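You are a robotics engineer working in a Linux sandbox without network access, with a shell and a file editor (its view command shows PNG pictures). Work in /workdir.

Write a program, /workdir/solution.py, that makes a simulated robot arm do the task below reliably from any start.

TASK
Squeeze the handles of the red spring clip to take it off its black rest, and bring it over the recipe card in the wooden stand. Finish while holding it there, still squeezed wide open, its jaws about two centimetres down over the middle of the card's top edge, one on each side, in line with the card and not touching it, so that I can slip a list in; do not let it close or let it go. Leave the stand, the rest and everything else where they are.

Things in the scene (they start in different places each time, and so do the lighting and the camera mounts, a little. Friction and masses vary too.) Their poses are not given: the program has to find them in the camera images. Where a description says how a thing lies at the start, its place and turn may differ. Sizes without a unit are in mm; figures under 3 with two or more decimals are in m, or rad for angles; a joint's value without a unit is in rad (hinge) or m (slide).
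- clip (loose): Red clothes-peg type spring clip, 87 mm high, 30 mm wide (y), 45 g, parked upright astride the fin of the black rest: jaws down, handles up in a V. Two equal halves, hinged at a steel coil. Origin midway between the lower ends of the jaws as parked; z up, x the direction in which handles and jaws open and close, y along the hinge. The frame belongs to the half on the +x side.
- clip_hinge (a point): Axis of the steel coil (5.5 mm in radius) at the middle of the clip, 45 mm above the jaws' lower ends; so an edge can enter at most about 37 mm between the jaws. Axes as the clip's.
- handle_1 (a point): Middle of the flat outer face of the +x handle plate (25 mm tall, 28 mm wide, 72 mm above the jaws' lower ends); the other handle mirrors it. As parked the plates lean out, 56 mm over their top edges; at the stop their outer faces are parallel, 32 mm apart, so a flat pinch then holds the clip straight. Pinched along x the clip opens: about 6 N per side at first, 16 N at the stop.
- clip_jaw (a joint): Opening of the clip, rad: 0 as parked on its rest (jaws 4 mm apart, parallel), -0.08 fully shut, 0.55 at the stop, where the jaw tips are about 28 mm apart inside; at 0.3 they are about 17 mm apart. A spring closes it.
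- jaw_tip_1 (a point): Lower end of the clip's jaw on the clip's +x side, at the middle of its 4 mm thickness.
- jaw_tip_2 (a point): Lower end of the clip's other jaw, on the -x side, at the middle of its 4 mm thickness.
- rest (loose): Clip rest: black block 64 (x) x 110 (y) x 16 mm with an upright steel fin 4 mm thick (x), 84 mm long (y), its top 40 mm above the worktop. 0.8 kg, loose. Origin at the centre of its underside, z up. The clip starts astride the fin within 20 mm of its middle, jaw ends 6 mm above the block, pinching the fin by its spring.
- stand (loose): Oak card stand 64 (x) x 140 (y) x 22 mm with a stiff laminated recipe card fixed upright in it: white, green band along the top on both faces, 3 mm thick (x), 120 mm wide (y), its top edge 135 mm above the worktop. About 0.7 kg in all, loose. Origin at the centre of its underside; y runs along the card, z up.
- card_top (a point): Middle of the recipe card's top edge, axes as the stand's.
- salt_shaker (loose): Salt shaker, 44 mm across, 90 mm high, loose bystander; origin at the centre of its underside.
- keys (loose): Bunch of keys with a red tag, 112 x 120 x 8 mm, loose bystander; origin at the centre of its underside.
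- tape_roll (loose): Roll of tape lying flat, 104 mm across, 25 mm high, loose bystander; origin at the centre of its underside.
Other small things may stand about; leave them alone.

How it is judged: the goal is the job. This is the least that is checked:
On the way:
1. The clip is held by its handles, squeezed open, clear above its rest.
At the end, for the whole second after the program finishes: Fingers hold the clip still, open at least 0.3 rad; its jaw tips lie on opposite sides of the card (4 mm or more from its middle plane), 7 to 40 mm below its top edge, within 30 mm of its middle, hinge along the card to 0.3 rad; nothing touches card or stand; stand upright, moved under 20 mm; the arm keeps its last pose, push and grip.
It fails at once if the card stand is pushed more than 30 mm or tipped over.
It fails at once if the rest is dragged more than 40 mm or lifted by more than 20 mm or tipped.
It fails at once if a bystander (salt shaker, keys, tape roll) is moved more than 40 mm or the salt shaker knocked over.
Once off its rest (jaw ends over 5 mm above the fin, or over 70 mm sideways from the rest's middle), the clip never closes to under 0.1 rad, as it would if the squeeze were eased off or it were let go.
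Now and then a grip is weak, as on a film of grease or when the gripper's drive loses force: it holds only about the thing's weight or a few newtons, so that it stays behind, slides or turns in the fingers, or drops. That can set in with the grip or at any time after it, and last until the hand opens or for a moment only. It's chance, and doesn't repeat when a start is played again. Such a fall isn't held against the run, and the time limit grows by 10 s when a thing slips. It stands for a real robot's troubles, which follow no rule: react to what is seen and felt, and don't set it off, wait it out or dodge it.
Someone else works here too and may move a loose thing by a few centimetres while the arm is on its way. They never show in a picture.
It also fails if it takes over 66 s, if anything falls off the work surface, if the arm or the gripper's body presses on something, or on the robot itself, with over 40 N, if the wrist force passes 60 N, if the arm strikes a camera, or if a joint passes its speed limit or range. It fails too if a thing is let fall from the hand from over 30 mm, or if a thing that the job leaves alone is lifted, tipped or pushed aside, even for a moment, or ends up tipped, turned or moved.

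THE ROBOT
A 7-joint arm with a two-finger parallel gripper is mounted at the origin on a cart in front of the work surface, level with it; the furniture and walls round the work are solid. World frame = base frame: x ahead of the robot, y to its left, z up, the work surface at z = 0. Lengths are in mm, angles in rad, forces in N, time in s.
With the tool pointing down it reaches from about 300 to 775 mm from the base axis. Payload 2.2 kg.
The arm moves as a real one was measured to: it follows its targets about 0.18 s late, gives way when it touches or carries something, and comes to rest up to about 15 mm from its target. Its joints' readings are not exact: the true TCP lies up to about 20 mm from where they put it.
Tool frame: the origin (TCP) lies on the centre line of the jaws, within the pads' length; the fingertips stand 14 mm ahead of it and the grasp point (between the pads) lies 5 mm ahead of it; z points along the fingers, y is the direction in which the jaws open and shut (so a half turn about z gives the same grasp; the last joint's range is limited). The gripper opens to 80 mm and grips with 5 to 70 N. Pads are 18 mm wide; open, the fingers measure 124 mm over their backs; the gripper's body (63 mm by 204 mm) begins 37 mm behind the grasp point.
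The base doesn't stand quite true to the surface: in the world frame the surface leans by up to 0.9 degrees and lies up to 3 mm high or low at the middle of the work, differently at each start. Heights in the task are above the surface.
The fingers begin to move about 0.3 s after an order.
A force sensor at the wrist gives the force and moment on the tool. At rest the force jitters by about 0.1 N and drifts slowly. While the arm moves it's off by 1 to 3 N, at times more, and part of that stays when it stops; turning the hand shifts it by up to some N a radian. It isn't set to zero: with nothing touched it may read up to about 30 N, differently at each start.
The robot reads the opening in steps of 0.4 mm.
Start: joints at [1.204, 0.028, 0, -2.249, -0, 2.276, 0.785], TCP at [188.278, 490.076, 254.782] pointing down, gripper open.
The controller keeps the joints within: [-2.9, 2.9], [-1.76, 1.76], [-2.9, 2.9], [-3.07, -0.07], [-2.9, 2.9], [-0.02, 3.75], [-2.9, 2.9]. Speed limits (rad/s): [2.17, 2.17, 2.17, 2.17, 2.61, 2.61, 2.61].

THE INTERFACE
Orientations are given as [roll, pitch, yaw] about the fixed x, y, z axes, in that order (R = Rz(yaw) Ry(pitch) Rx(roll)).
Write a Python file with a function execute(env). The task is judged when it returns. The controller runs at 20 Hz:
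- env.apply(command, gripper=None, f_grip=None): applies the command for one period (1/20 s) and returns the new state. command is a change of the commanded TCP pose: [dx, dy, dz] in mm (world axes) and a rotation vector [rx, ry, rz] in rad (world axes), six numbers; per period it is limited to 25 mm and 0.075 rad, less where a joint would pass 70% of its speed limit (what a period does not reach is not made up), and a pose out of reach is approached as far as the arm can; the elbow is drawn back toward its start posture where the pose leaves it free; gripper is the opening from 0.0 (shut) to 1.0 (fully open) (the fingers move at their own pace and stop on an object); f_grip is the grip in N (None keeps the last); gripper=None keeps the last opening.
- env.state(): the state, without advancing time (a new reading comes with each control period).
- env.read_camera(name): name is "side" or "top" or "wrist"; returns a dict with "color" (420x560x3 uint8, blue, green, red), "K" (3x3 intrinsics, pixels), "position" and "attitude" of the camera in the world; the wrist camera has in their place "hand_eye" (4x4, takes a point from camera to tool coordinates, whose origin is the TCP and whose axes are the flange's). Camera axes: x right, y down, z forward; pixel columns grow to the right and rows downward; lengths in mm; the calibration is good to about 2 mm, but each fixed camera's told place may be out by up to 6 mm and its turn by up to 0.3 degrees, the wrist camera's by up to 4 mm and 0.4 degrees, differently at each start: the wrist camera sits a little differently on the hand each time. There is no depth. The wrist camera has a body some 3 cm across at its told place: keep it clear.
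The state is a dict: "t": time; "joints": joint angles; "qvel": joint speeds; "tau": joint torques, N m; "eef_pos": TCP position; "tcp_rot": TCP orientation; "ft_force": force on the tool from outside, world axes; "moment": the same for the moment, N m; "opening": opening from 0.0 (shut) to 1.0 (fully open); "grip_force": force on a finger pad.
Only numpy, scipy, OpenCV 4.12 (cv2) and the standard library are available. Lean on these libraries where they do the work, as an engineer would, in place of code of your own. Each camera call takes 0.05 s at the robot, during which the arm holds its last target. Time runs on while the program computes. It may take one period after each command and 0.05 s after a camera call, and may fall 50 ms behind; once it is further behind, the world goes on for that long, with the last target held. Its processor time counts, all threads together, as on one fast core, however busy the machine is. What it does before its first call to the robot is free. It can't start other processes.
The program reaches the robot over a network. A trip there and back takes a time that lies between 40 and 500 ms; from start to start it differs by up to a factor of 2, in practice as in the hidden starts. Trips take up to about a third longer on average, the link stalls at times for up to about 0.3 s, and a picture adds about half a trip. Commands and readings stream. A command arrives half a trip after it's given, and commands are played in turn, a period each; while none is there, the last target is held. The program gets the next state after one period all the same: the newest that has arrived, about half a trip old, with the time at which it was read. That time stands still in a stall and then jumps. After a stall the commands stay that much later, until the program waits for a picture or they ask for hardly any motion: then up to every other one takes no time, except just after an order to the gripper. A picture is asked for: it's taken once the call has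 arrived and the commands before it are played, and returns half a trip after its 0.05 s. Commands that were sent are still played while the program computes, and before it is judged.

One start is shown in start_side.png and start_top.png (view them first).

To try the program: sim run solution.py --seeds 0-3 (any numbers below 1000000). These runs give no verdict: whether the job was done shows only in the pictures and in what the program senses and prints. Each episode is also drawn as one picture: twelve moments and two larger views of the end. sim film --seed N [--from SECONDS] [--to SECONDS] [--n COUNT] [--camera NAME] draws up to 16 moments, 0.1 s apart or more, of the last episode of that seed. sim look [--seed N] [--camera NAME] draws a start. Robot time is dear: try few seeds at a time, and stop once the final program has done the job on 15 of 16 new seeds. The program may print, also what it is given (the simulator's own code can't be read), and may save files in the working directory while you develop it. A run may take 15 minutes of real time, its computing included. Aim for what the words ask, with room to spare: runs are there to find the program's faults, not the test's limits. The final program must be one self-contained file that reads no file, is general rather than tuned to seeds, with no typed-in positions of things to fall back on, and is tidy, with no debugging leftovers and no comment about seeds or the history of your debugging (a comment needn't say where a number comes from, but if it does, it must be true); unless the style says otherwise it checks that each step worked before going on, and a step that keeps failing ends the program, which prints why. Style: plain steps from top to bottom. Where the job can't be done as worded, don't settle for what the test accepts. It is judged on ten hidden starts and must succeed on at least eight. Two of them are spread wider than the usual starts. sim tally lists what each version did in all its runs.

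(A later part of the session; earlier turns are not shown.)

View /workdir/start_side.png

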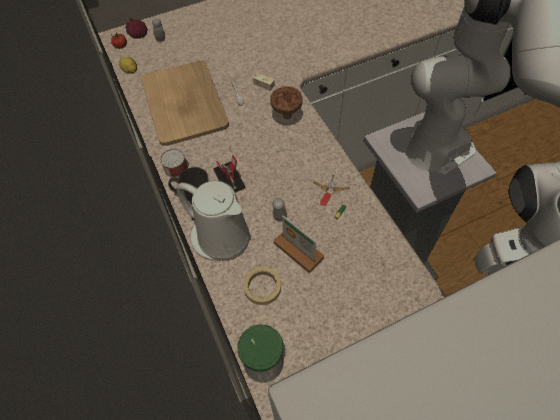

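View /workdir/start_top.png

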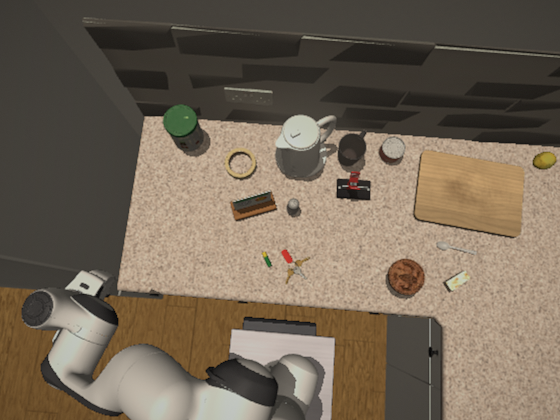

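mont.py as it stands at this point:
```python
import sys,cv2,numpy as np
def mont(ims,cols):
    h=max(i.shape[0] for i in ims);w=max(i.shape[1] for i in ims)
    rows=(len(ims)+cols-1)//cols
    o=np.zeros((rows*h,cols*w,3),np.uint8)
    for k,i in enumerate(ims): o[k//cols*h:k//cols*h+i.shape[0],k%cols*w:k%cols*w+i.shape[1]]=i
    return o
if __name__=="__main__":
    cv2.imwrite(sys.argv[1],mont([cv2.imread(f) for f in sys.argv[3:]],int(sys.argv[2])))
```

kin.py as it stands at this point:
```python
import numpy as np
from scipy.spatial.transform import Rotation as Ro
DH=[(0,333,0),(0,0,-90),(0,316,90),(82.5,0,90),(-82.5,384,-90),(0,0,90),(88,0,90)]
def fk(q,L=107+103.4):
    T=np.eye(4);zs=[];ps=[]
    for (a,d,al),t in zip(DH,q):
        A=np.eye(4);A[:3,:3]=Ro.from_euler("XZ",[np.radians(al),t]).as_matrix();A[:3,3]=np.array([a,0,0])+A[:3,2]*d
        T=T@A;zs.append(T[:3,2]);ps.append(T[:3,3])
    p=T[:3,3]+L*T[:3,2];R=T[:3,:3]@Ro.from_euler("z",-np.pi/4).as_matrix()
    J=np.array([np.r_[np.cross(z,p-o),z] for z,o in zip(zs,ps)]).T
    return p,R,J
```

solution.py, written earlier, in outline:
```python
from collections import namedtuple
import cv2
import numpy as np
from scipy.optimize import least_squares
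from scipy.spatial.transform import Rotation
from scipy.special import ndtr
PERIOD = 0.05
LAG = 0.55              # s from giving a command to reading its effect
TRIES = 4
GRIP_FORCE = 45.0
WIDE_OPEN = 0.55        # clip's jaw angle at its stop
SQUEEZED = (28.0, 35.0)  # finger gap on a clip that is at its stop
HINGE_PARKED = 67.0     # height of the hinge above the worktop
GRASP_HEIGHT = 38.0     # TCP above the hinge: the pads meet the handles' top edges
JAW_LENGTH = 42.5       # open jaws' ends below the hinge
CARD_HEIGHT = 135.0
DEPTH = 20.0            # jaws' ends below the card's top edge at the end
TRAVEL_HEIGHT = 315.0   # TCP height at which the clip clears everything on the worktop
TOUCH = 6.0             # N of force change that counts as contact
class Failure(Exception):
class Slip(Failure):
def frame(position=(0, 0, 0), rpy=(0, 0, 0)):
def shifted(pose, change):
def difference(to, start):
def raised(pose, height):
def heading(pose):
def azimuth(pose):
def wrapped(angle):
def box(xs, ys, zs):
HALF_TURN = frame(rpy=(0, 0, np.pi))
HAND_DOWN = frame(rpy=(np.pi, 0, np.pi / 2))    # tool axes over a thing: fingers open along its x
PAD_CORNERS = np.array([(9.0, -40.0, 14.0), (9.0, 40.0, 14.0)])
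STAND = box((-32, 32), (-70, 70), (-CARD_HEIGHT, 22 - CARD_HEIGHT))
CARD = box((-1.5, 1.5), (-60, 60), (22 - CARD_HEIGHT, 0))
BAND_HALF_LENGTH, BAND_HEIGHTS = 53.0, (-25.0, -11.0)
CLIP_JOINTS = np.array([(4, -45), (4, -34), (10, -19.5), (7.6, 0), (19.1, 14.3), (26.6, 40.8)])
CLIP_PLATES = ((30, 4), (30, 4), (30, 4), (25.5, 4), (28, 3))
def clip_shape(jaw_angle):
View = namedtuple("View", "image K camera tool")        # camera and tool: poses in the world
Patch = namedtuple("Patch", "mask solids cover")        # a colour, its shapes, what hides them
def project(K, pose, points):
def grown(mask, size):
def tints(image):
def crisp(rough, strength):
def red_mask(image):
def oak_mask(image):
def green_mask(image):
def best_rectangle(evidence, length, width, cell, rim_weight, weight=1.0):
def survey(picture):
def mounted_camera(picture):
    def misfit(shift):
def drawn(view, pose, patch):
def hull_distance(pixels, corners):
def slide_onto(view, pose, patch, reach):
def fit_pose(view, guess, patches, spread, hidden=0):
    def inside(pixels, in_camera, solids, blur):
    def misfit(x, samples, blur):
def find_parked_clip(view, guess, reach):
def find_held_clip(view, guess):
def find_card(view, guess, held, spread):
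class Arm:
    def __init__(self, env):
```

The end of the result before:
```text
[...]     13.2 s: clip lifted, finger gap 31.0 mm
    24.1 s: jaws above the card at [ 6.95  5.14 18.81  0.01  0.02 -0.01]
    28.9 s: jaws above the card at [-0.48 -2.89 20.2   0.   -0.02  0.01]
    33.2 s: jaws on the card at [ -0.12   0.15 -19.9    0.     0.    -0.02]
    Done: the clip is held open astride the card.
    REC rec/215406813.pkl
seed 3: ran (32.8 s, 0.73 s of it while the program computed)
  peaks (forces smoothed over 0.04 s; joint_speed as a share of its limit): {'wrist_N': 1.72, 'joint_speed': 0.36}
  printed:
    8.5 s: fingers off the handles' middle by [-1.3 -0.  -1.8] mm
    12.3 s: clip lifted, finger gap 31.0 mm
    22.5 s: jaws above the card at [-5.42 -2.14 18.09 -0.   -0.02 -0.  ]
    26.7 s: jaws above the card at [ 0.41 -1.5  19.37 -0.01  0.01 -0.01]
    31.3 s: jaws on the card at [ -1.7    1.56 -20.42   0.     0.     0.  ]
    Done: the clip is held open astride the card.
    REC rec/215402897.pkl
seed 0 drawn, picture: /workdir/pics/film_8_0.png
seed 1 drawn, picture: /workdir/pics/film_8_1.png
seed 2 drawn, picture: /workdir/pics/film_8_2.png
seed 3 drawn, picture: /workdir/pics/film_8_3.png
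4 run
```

```bash
cd /workdir; cat > show.py <<'E'
import pickle,sys
from solution import *
from mont import mont
ims=[]
for a in sys.argv[1:]:
    f,*idx=a.split(":");log,shots=pickle.load(open(f"rec/s{f}.pkl","rb"))
    for i,(n,c,s) in enumerate(shots):
        if idx and str(i) not in idx[0].split(",") and str(i-len(shots)) not in idx[0].split(","): continue
        im=c["color"].copy()
        if n=="wrist":
            for m,col in((oak_mask(im),(255,0,0)),(red_mask(im),(255,255,0)),(green_mask(im),(0,255,0))):
                cv2.drawContours(im,cv2.findContours(m,cv2.RETR_LIST,cv2.CHAIN_APPROX_NONE)[0],-1,col)
        cv2.putText(im,f"{f} #{i} t={s['t']:.1f} gap={s['opening']*80:.0f}",(5,15),0,.5,(255,0,255),2);ims.append(im)
cv2.imwrite("m1.png",mont(ims,min(4,len(ims)) if len(ims)>9 else 3))
E
python3 show.py 1_0:0,1,6 2_0:6,7,9 3_0:6,7,9
```

View /workdir/m1.png

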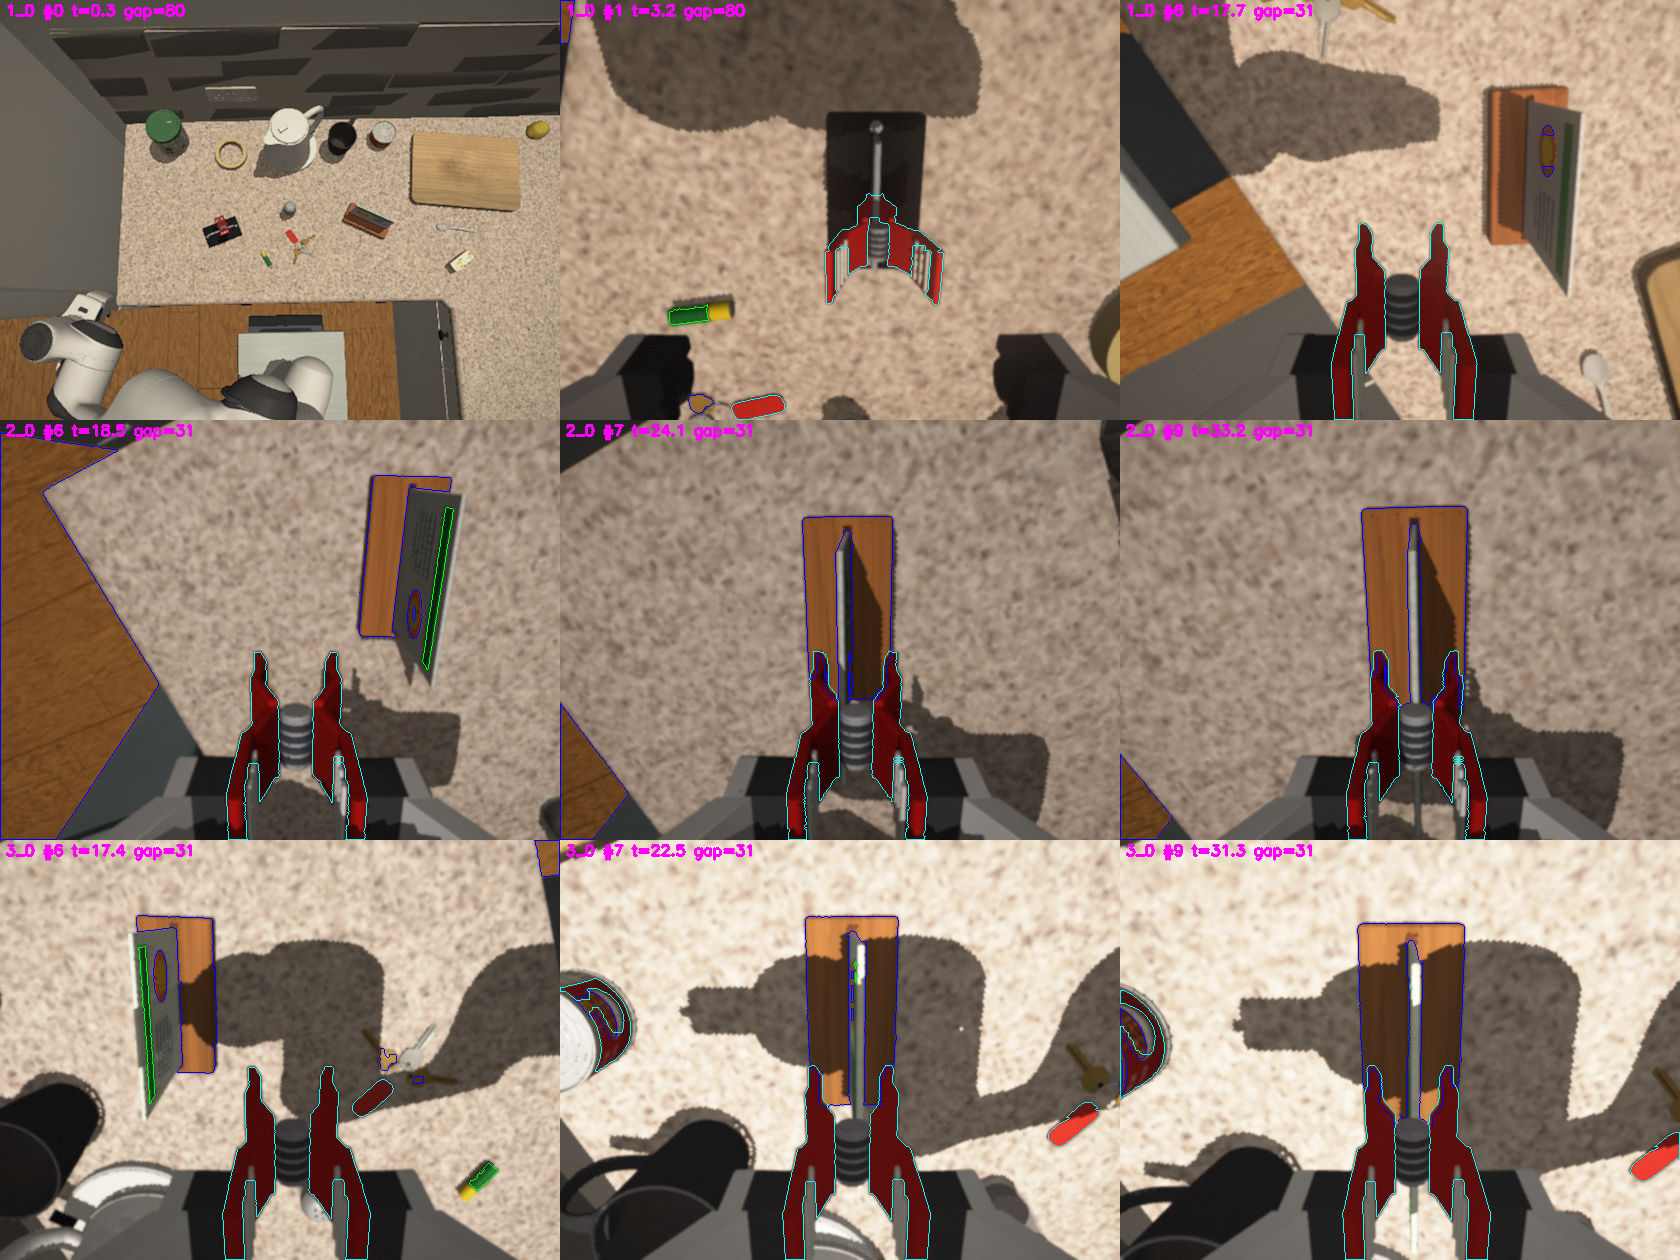

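```bash
cd /workdir; cat > tr.py <<'E'
import pickle,sys
from solution import *
np.set_printoptions(precision=1,suppress=True,linewidth=200)
log,shots=pickle.load(open(f"rec/s{sys.argv[1]}.pkl","rb"))
C=frame(log[0][0]["eef_pos"],log[0][0]["tcp_rot"])
for i,(s,c,k) in enumerate(log):
    C=shifted(C,c)
    if float(sys.argv[2])<s["t"]<float(sys.argv[3]) and i%int(sys.argv[4])==0:
        T=frame(s["eef_pos"],s["tcp_rot"])
        print("%.2f"%s["t"],"tip",(T@frame((0,0,80)))[:3,3],"cmd",(C@frame((0,0,80)))[:3,3],"rot",difference(C,T)[3:]*1000,s["joints"]*1000,s["ft_force"],"%.1f %.1f"%(s["opening"]*80,s["grip_force"]))
E
python3 tr.py 0_0 19.5 34 3
```

```text
19.52 tip [524.3 230.7 231.7] cmd [577.  233.4 194.7] rot [-9.3 20.  46.8] [  256.4    90.6   160.9 -2013.    -13.7  2108.   -469.4] [ 1.1  4.4 -8. ] 31.0 44.8
19.65 tip [527.4 230.6 229.5] cmd [597.7 235.  178.1] rot [-8.1 22.8 52.7] [  260.    102.1   154.9 -2003.5   -13.7  2108.1  -473.9] [ 0.5  5.4 -7.1] 31.0 44.8
19.78 tip [536.6 230.1 221.5] cmd [609.7 236.  168.5] rot [-6.4 18.  52.7] [  263.1   139.9   145.  -1973.5   -16.   2108.2  -484.5] [ 0.5  4.4 -7.9] 31.0 44.8
19.95 tip [557.8 230.2 203.3] cmd [610.6 236.1 167.8] rot [-7.3  8.3 45.7] [  264.6   222.3   130.6 -1908.3   -20.5  2116.1  -503.8] [ 0.7  3.2 -7.6] 31.0 44.8
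20.12 tip [581.1 231.5 181.6] cmd [610.6 236.1 167.8] rot [-9.4 -2.1 38.3] [  265.6   316.8   117.8 -1829.1   -23.3  2122.2  -523.9] [ 2.3  4.  -8.6] 31.0 44.8
20.27 tip [596.6 233.2 166.6] cmd [610.6 236.1 167.8] rot [-10.9  -9.   33.7] [  268.2   382.5   108.9 -1769.6   -23.5  2122.4  -536.4] [ 2.4  3.7 -9. ] 31.0 44.8
20.39 tip [602.  234.7 162.9] cmd [610.6 236.1 167.8] rot [-11.5  -8.6  31.6] [  272.    403.    104.4 -1748.5   -23.5  2122.4  -539.7] [ 1.8  4.8 -8.4] 31.0 44.8
20.57 tip [605.  236.8 164.7] cmd [611.2 236.4 168.3] rot [-12.5  -3.6  31.6] [  279.2   406.9    99.  -1738.5   -23.5  2122.3  -540.3] [ 1.3  4.6 -8. ] 31.0 44.8
20.73 tip [606.1 237.6 166. ] cmd [612.  236.6 168.9] rot [-12.5  -1.1  34.1] [  284.8   406.8    94.  -1735.6   -23.5  2122.4  -540.5] [ 1.3  4.8 -8.4] 31.0 44.8
20.87 tip [606.2 237.2 165.9] cmd [612.7 236.8 169.4] rot [-11.4  -1.   37.1] [  288.6   406.8    89.7 -1735.4   -23.5  2122.4  -541.2] [ 1.2  4.6 -8.1] 31.0 44.8
20.99 tip [606.6 237.  166.1] cmd [613.5 237.1 169.9] rot [-10.6  -0.4  39. ] [  291.7   406.8    86.2 -1734.8   -23.6  2122.4  -543.1] [ 1.1  4.4 -8.1] 31.0 44.8
21.16 tip [607.5 237.1 167. ] cmd [614.2 237.4 170.4] rot [-9.9  2.1 38.9] [  296.    406.8    81.7 -1732.7   -23.6  2122.4  -546.4] [ 1.3  4.6 -8. ] 31.0 44.8
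21.32 tip [608.3 237.3 167.8] cmd [614.9 237.7 170.6] rot [-9.2  4.8 37.9] [  299.8   406.9    77.8 -1730.6   -23.6  2122.3  -550.2] [ 0.8  5.1 -8.2] 31.0 44.8
21.44 tip [609.1 237.4 168.5] cmd [615.6 238.  170.8] rot [-8.7  7.5 37. ] [  302.5   406.9    74.9 -1728.9   -23.5  2122.4  -553.3] [ 1.  5. -8.] 31.0 44.8
21.58 tip [609.8 237.5 169.3] cmd [616.2 238.3 170.7] rot [-8.  10.5 35. ] [  305.4   406.9    71.9 -1727.    -23.5  2122.1  -556.8] [ 1.1  4.9 -8.5] 31.0 44.8
21.75 tip [610.4 237.5 169.9] cmd [616.8 238.5 170.6] rot [-6.6 12.5 32.2] [  308.4   407.8    68.6 -1723.8   -23.6  2120.1  -560.5] [ 1.3  5.3 -8.4] 31.0 44.8
21.91 tip [611.1 237.5 170.1] cmd [617.4 238.8 170.4] rot [-4.9 13.9 29.5] [  311.    410.     65.8 -1719.7   -23.5  2117.7  -563.6] [ 1.3  4.6 -7.8] 31.0 44.8
22.07 tip [611.9 237.5 170.1] cmd [618.  239.1 170.2] rot [-3.  14.7 27.2] [  313.3   412.9    63.  -1715.    -23.6  2115.   -566.2] [ 1.2  4.7 -7.7] 31.0 44.8
22.15 tip [612.3 237.5 169.9] cmd [618.6 239.4 169.9] rot [-1.4 15.5 25.8] [  314.5   414.6    61.7 -1712.5   -23.5  2113.5  -567.2] [ 1.1  4.7 -8.4] 31.0 44.8
22.34 tip [613.3 237.4 169.7] cmd [619.3 239.8 169.7] rot [ 1.1 15.7 23.8] [  316.8   418.6    58.8 -1706.5   -23.6  2110.2  -569. ] [ 1.2  4.9 -8.2] 31.0 44.8
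22.52 tip [614.1 237.4 169.4] cmd [619.7 240.1 169.6] rot [ 3.6 15.9 22.2] [  318.7   422.3    56.6 -1701.3   -23.5  2107.5  -570.1] [ 1.2  4.9 -8.1] 31.0 44.8
22.67 tip [614.6 237.4 169.2] cmd [620.  240.5 169.5] rot [ 5.6 16.4 21. ] [  319.5   424.2    55.6 -1698.7   -23.5  2106.3  -570.4] [ 1.1  4.5 -8.2] 31.0 44.8
22.82 tip [615.2 237.3 169.1] cmd [620.1 240.6 169.5] rot [ 6.9 16.1 20.6] [  320.7   426.6    54.  -1695.1   -23.5  2104.3  -570.8] [ 1.3  5.2 -8.3] 31.0 44.8
23.65 tip [617.4 237.3 168.6] cmd [619.6 240.5 169.6] rot [ 9.8 13.9 21.6] [  326.    434.5    47.6 -1683.6   -23.6  2099.3  -571. ] [ 0.9  4.4 -8.2] 31.0 44.8
23.80 tip [617.4 237.3 168.6] cmd [615.7 239.  170.3] rot [11.  -1.  25.9] [  326.    434.5    47.5 -1683.6   -23.6  2099.2  -571.1] [ 1.   4.5 -8.1] 31.0 44.8
23.94 tip [617.4 237.3 168.6] cmd [614.2 238.5 170.6] rot [11.4 -6.9 27.6] [  326.1   434.5    47.5 -1683.6   -23.5  2099.2  -571. ] [ 1.1  4.6 -8.1] 31.0 44.8
24.06 tip [617.4 237.3 168.6] cmd [614.2 238.5 170.6] rot [11.5 -6.7 27.2] [  326.5   434.5    47.2 -1683.5   -23.6  2099.2  -571.4] [ 1.   4.5 -8.4] 31.0 44.8
24.06 tip [617.4 237.3 168.6] cmd [614.2 238.5 170.6] rot [11.5 -6.7 27.2] [  326.5   434.5    47.2 -1683.5   -23.6  2099.2  -571.4] [ 1.   4.5 -8.4] 31.0 44.8
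24.39 tip [617.5 238.7 168.8] cmd [614.2 238.5 170.6] rot [11.8 -4.4 22.3] [  331.2   434.5    44.4 -1683.5   -23.5  2101.3  -574.1] [ 1.1  4.3 -7.9] 31.0 44.8
24.54 tip [617.5 238.8 168.7] cmd [614.1 238.4 170.7] rot [12.8 -5.  21.5] [  331.9   434.5    43.8 -1683.6   -23.5  2101.7  -574.5] [ 1.1  4.3 -7.9] 31.0 44.8
24.68 tip [617.7 238.6 168.8] cmd [613.6 238.2 170.9] rot [15.6 -7.7 20.6] [  332.4   434.5    42.9 -1683.5   -23.6  2101.8  -574.8] [ 0.9  4.6 -7.8] 31.0 44.8
24.85 tip [617.7 238.5 168.8] cmd [613.1 238.1 171.2] rot [ 18.7 -10.3  19.6] [  333.5   434.5    41.6 -1683.5   -23.5  2101.8  -575.2] [ 0.9  4.5 -8. ] 31.0 44.8
25.00 tip [617.7 238.4 168.7] cmd [612.6 238.  171.4] rot [ 21.9 -13.   18.6] [  334.5   434.5    40.4 -1683.6   -23.5  2101.8  -575.3] [ 0.8  4.5 -8. ] 31.0 44.8
25.12 tip [617.9 238.4 168.8] cmd [612.1 237.9 171.6] rot [ 25.  -15.3  17.6] [  335.4   434.5    39.5 -1683.5   -23.6  2102.2  -575.4] [ 0.8  4.5 -8.1] 31.0 44.8
25.29 tip [618.8 238.5 169. ] cmd [611.6 237.8 171.8] rot [ 26.9 -14.8  16.8] [  336.    434.5    38.6 -1683.6   -23.6  2105.5  -575.5] [ 1.   4.5 -8. ] 31.0 44.8
25.42 tip [619.4 238.5 168.8] cmd [611.  237.7 172. ] rot [ 28.7 -14.2  16.2] [  336.1   434.5    38.1 -1684.9   -23.6  2109.4  -575.7] [ 1.3  4.8 -8. ] 31.0 44.8
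25.57 tip [619.8 238.3 168.3] cmd [610.4 237.6 172.2] rot [ 30.1 -12.5  15.7] [  336.1   433.2    37.6 -1689.1   -23.5  2115.7  -575.8] [ 1.2  4.4 -8.1] 31.0 44.8
25.73 tip [619.6 238.2 168.3] cmd [609.8 237.4 172.6] rot [ 30.4 -10.3  15.5] [  336.1   429.5    37.1 -1695.5   -22.6  2122.1  -576.1] [ 0.8  4.8 -7.6] 31.0 44.8
25.90 tip [619.  238.1 168.7] cmd [609.1 237.3 172.8] rot [29.3 -7.8 15.7] [  336.1   424.6    36.6 -1703.    -20.2  2128.4  -576.8] [ 1.   4.6 -8.1] 31.0 44.8
26.01 tip [618.6 238.  168.9] cmd [608.4 237.2 173.1] rot [28.8 -6.1 15.8] [  336.1   421.3    36.2 -1708.    -18.6  2132.3  -577.4] [ 1.   4.5 -7.5] 31.0 44.8
26.18 tip [617.8 237.9 169.2] cmd [607.6 237.  173.2] rot [27.  -3.8 16.3] [  336.1   416.5    35.6 -1715.4   -15.9  2137.9  -578.4] [ 1.1  4.4 -8.1] 31.0 44.8
26.35 tip [617.  237.8 169.5] cmd [606.8 236.8 173.4] rot [25.1 -2.  16.9] [  336.1   412.3    35.1 -1721.6   -13.4  2141.9  -579.4] [ 1.2  4.2 -8.3] 31.0 44.8
26.48 tip [616.4 237.6 169.7] cmd [606.  236.6 173.5] rot [23.6 -0.7 17.3] [  336.1   409.4    34.7 -1725.7   -11.6  2144.1  -580. ] [ 1.   4.2 -8.2] 31.0 44.8
26.63 tip [615.6 237.5 170. ] cmd [605.2 236.5 173.5] rot [21.9  0.4 17.9] [  336.1   406.1    34.4 -1730.2    -9.6  2146.   -580.8] [ 0.9  4.6 -8.3] 31.0 44.8
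26.79 tip [614.8 237.3 170.2] cmd [604.5 236.3 173.5] rot [20.4  1.  18.5] [  336.1   403.2    34.  -1734.2    -8.1  2147.2  -581.4] [ 0.9  4.3 -8.4] 31.0 44.8
26.92 tip [614.1 237.2 170.3] cmd [603.7 236.1 173.4] rot [19.2  1.5 18.8] [  336.1   401.1    33.9 -1736.9    -7.1  2147.7  -581.8] [ 1.1  4.4 -8.4] 31.0 44.8
26.92 tip [614.1 237.2 170.3] cmd [603.  236.  173.3] rot [18.6  2.3 19. ] [  336.1   401.1    33.9 -1736.9    -7.1  2147.7  -581.8] [ 1.1  4.4 -8.4] 31.0 44.8
27.23 tip [612.5 236.7 170.5] cmd [602.4 235.9 173.3] rot [17.5  1.3 19.5] [  336.1   396.9    33.7 -1742.7    -5.8  2147.8  -582.4] [ 1.4  4.8 -8.4] 31.0 44.8
27.39 tip [611.7 236.4 170.5] cmd [602.3 235.8 173.2] rot [17.5  0.7 19.6] [  336.1   395.1    33.7 -1745.4    -5.6  2147.8  -582.4] [ 1.4  4.7 -8.5] 31.0 44.8
28.20 tip [609.1 235.9 170.2] cmd [602.4 235.9 173. ] rot [18.6 -1.8 18.8] [  337.    389.8    33.4 -1753.5    -5.6  2147.8  -582.5] [ 0.9  4.7 -8.2] 31.0 44.8
28.35 tip [609.1 235.9 170.2] cmd [602.7 236.  170.7] rot [18.  -1.4 18.3] [  337.    389.9    33.4 -1753.5    -5.6  2147.8  -582.5] [ 0.9  4.6 -8.1] 31.0 44.8
28.42 tip [609.1 235.9 170.2] cmd [603.1 236.3 166.2] rot [16.9 -0.1 17.2] [  337.    389.8    33.4 -1753.5    -5.6  2147.8  -582.4] [ 0.9  4.8 -8. ] 31.0 44.8
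28.42 tip [609.1 235.9 170.2] cmd [603.5 236.5 160.2] rot [15.5  1.7 15.7] [  337.    389.8    33.4 -1753.5    -5.6  2147.8  -582.4] [ 0.9  4.8 -8. ] 31.0 44.8
28.76 tip [608.8 235.7 169.8] cmd [604.1 236.9 153.5] rot [14.4  3.1 13.7] [  337.3   389.8    33.1 -1754.5    -5.6  2147.9  -582.4] [ 1.1  5.  -7.9] 31.0 44.8
28.96 tip [608.5 235.7 169.3] cmd [604.7 237.2 146.8] rot [12.9  5.1 11.4] [  337.6   389.8    32.9 -1755.6    -5.6  2148.6  -582.4] [ 1.1  5.  -7.8] 31.0 44.8
29.10 tip [607.9 235.5 167.9] cmd [605.3 237.6 140.9] rot [11.5  7.3  8.9] [  338.1   389.8    32.5 -1759.3    -5.6  2152.1  -582.4] [ 1.6  4.6 -7.7] 31.0 44.8
29.24 tip [606.7 235.1 165.2] cmd [606.  238.  136.4] rot [10.5  8.8  6.6] [  338.7   389.8    31.9 -1766.6    -5.6  2158.5  -582.5] [ 1.1  4.  -8.3] 31.0 44.8
29.40 tip [605.6 234.8 160.3] cmd [606.7 238.5 134. ] rot [10.1  8.9  4.5] [  339.6   393.6    31.  -1773.7    -5.6  2167.6  -582.5] [ 0.5  4.4 -7.7] 31.0 44.8
29.53 tip [605.6 234.9 154.5] cmd [607.4 238.9 133.9] rot [10.1  7.7  2.8] [  340.5   402.1    30.3 -1775.9    -5.6  2176.2  -582.5] [ 0.6  5.9 -8.9] 31.0 44.8
29.70 tip [605.9 235.2 146.5] cmd [608.1 239.4 133.9] rot [10.6  4.7  1.2] [  341.4   415.6    29.5 -1776.1    -5.6  2186.4  -582.5] [ 1.8  4.5 -9. ] 31.0 44.8
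29.87 tip [606.  235.3 139.9] cmd [608.8 239.8 133.9] rot [11.4  1.4 -0.4] [  342.4   426.9    28.5 -1776.     -5.6  2194.4  -582.5] [ 1.   4.7 -8.3] 31.0 44.8
30.02 tip [605.9 235.3 136.1] cmd [609.6 240.2 133.9] rot [12.1 -1.4 -2.1] [  343.1   433.3    27.9 -1776.     -5.6  2198.4  -582.5] [ 1.3  4.6 -8.5] 31.0 44.8
30.14 tip [605.7 235.3 134.9] cmd [610.2 240.4 133.4] rot [12.6 -3.2 -3.3] [  343.7   435.2    27.4 -1776.     -5.6  2199.1  -582.5] [ 1.2  4.5 -7.7] 31.0 44.8
30.15 tip [605.7 235.4 134.8] cmd [611.  240.8 132.7] rot [12.6 -4.5 -4.9] [  343.8   435.3    27.4 -1776.     -5.5  2199.1  -582.5] [ 1.1  4.5 -7.8] 31.0 44.8
30.47 tip [605.6 235.6 134.8] cmd [611.8 241.2 131.9] rot [13.1 -5.5 -7.1] [  345.1   435.3    26.5 -1776.     -5.6  2199.1  -582.4] [ 1.6  4.6 -7.9] 31.0 44.8
30.58 tip [605.6 235.5 134.8] cmd [612.6 241.6 131.2] rot [13.3 -6.6 -8.8] [  345.5   435.3    26.  -1776.     -5.6  2199.1  -582.4] [ 1.5  4.5 -8. ] 31.0 44.8
30.76 tip [605.8 235.7 134.7] cmd [613.4 242.  130.5] rot [ 13.2  -6.7 -10.6] [  346.1   435.6    25.5 -1776.     -5.6  2200.4  -582.4] [ 1.2  4.7 -7.6] 31.0 44.8
30.89 tip [606.2 235.8 134.1] cmd [614.2 242.3 129.8] rot [ 13.1  -6.7 -12.3] [  346.6   436.8    25.  -1776.     -5.6  2202.5  -582.4] [ 1.1  4.5 -7.6] 31.0 44.8
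31.04 tip [606.6 236.1 133.2] cmd [615.  242.6 129.2] rot [ 12.9  -6.5 -14.2] [  347.2   438.6    24.6 -1776.     -5.6  2205.3  -582.4] [ 1.3  4.4 -8.1] 31.0 44.8
31.20 tip [607.  236.2 132.2] cmd [615.7 242.9 128.8] rot [ 12.6  -6.1 -16. ] [  347.6   440.5    24.2 -1776.     -5.6  2208.2  -582.5] [ 1.3  4.6 -7.9] 31.0 44.8
31.36 tip [607.4 236.4 131.3] cmd [616.5 243.1 128.6] rot [ 12.3  -5.5 -17.7] [  348.    442.3    23.8 -1776.1    -5.6  2211.   -582.4] [ 1.3  4.5 -8.1] 31.0 44.8
31.50 tip [607.8 236.5 130.6] cmd [617.2 243.3 128.5] rot [ 12.   -4.9 -19.4] [  348.4   443.7    23.4 -1775.9    -5.5  2213.2  -582.4] [ 1.   4.6 -8. ] 31.0 44.8
31.67 tip [608.4 236.6 129.9] cmd [617.9 243.5 128.6] rot [ 11.7  -4.1 -21. ] [  348.7   445.8    22.9 -1774.5    -5.6  2214.7  -582.4] [ 1.2  4.6 -7.9] 31.0 44.8
31.80 tip [609.  236.8 129.6] cmd [618.5 243.7 128.7] rot [ 11.4  -3.6 -22.6] [  348.9   447.9    22.6 -1772.4    -5.5  2215.2  -582.4] [ 1.2  4.5 -7.9] 31.0 44.8
31.82 tip [609.1 236.8 129.5] cmd [618.9 243.8 128.9] rot [ 11.2  -3.4 -24.3] [  348.8   448.1    22.6 -1772.2    -5.6  2215.2  -582.4] [ 1.4  4.6 -7.8] 31.0 44.8
32.12 tip [610.8 237.2 129.1] cmd [619.2 243.9 129.1] rot [ 10.8  -1.9 -25.7] [  349.2   452.6    21.9 -1766.4    -5.6  2215.2  -582.5] [ 1.2  4.6 -8. ] 31.0 44.8
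32.23 tip [611.5 237.4 129.2] cmd [619.2 243.9 129.1] rot [ 10.6  -1.1 -25.1] [  349.4   454.1    21.7 -1764.1    -5.5  2215.2  -581.9] [ 1.   4.6 -8.2] 31.0 44.8
```

```bash
cd /workdir; cat > ident.py <<'E'
import pickle,sys
from solution import *
from kin import fk,DH
np.set_printoptions(precision=2,suppress=True,linewidth=200)
Q0=np.array([1.204,0.028,0,-2.249,0,2.276,.785])
def load(n):
    log,shots=pickle.load(open(f"rec/s{n}.pkl","rb"))
    C=frame(log[0][0]["eef_pos"],log[0][0]["tcp_rot"]);R=[]
    for s,c,k in log:
        C=shifted(C,c);R.append((s,C))
    return R
if __name__=="__main__":
  for n in sys.argv[1:]:
    R=load(n);E=[];V=[];TA=[];JJ=[];Q=[];slow=[]
    for i in range(8,len(R)):
        s=R[i][0];C=R[i-6][1];J=fk(s["joints"],215.2)[2];J[:3]/=1000
        e=difference(C,frame(s["eef_pos"],s["tcp_rot"]));e[:3]/=1000
        E.append(e);V.append(s["qvel"]);TA.append(s["tau"]);JJ.append(J);Q.append(s["joints"])
        slow.append(np.linalg.norm(difference(R[i][1],R[i-8][1])[:3])<4 and abs(s["qvel"]).max()<.05)
    E,V,TA,JJ,Q,slow=map(np.array,(E,V,TA,JJ,Q,slow))
    eq=np.einsum("nij,nj->ni",np.linalg.pinv(JJ),E)
    ft=np.einsum("nji,nj->ni",JJ[:,:3],E[:,:3]);fr=np.einsum("nji,nj->ni",JJ[:,3:],E[:,3:])
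    print(n,slow.sum())
    seg=np.cumsum(np.r_[0,np.diff(np.nonzero(slow)[0])>6]);O=np.eye(seg.max()+1)[seg]
    for j in range(7):
        A=np.c_[eq[slow,j],ft[slow,j],fr[slow,j],Q[slow][:,[1,3,5]],O]
        x=np.linalg.lstsq(A,TA[slow,j],rcond=None)[0];print(j+1,x[:3],np.std(A@x-TA[slow,j]).round(3),np.std(TA[slow,j]-O@np.linalg.lstsq(O,TA[slow,j],rcond=None)[0]).round(3),end=" | ")
        T=np.array([40,30,50,25,35,25,10])[j]*eq[:,j]+750*ft[:,j]+15*fr[:,j]
        for sg in(1,-1):
            m=slow&(V[:,j]*sg>.005)
            if m.sum()>2: print(sg,m.sum(),np.percentile(T[m],[20,50,80]),np.percentile(eq[m,j]*1000,[20,50,80]),end=" ")
        print()
E
python3 ident.py 0_0 2_0 3_0
```

```text
0_0 236
1 [ 0.65 59.95 -0.52] 0.046 0.052 | 1 68 [-0.29 -0.1   0.15] [-6.24 -2.82 -0.19] -1 49 [-1.08 -0.98 -0.91] [-17.45 -10.78  -8.51] 
2 [ 39.81 -22.97 -16.94] 0.154 0.285 | 1 66 [0.16 0.29 0.79] [20.82 24.18 25.22] -1 44 [-2.56 -2.28 -1.99] [-41.27 -36.43 -33.9 ] 
3 [-40.54   8.77  22.01] 0.045 0.114 | 1 47 [-0.3  -0.13  0.35] [ 4.28  7.09 13.56] -1 70 [-0.25  0.18  0.86] [0.86 3.11 6.17] 
4 [  41.53 -109.96   56.96] 0.156 0.309 | 1 62 [2.65 2.82 3.3 ] [33.36 37.26 43.15] -1 43 [-2.49 -2.4  -2.36] [-58.52 -51.66 -47.29] 
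5 [  43.6  1018.17   -8.02] 0.054 0.277 | 1 30 [0.91 0.98 1.  ] [20.23 21.34 21.92] 
6 [   3.45 -106.29   -1.2 ] 0.07 0.093 | 1 63 [-0.33  0.07  1.38] [ 6.35 23.03 32.48] -1 33 [0.04 0.06 0.08] [-30.97 -30.46 -29.71] 
7 [13.61  0.    6.62] 0.037 0.111 | 1 3 [0.35 0.53 0.53] [16.86 18.34 18.35] -1 50 [-0.73 -0.69 -0.59] [-31.9  -27.05 -26.22] 
2_0 218
1 [17.8  91.44 -0.38] 0.065 0.092 | 1 129 [-0.14  0.28  0.86] [-9.34 -2.3   8.8 ] -1 26 [-1.09 -1.07 -1.04] [-10.62  -8.7   -6.89] 
2 [ 45.01 141.2  -15.04] 0.118 0.442 | 1 53 [0.24 0.54 1.06] [20.64 23.45 25.38] -1 22 [-2.76 -2.69 -2.5 ] [-38.25 -37.73 -36.33] 
3 [-36.88 111.98  19.3 ] 0.076 0.167 | 1 27 [-0.75 -0.5  -0.3 ] [2.53 4.12 6.69] -1 131 [-0.84  0.64  1.76] [-6.19  2.5   8.08] 
4 [ 19.2  206.75   0.71] 0.073 0.357 | 1 60 [3.09 3.51 4.02] [23.23 30.21 32.04] -1 30 [-2.66 -2.57 -2.43] [-41.58 -40.45 -36.08] 
5 [ 39.13 391.75   0.77] 0.073 0.367 | 1 52 [1.11 1.3  1.54] [24.15 26.6  27.77] -1 26 [-1.39 -1.28 -1.11] [-27.11 -26.46 -24.58] 
6 [ 14.06 168.95   0.84] 0.036 0.107 | 1 44 [1.3  1.42 1.88] [ 4.96 10.3  15.11] -1 3 [-1.17 -0.57 -0.55] [-17.89 -17.48 -15.38] 
7 [10.05 -0.    8.66] 0.05 0.176 | 1 4 [0.52 0.52 0.53] [31.21 32.12 32.28] -1 41 [-0.87 -0.79 -0.61] [-43.36 -40.54 -36.27] 
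3_0 244
1 [10.61 80.55  7.05] 0.031 0.034 | -1 131 [-0.14 -0.04  0.12] [-6.02 -3.18  6.49] 
2 [ 40.19 180.12 -12.63] 0.09 0.248 | 1 60 [-0.31 -0.09  0.2 ] [17.37 21.33 23.23] -1 39 [-2.66 -2.52 -2.4 ] [-33.81 -32.29 -30.85] 
3 [-213.81  620.2  -133.36] 0.121 0.171 | 1 141 [-0.61  0.03  0.54] [-5.86  0.98  3.29] 
4 [32.01 93.69 29.8 ] 0.072 0.286 | 1 73 [3.2  3.46 3.64] [24.72 29.07 38.35] -1 52 [-1.74 -1.48 -1.42] [-43.2  -40.09 -25.61] 
5 [ 28.8  270.76  17.09] 0.033 0.26 | 1 13 [1.47 1.49 1.51] [26.12 26.74 27.26] -1 48 [-0.16 -0.12 -0.11] [-5.14 -4.56 -4.35] 
6 [ 8.94 51.85 12.5 ] 0.037 0.12 | 1 57 [0.06 0.33 1.46] [11.59 24.41 27.77] -1 19 [-0.49  0.44  0.47] [-25.36 -24.57 -15.19] 
7 [ 9.11  0.   11.12] 0.026 0.045 | 1 59 [0.24 0.25 0.39] [ 8.15 12.45 12.78]
```

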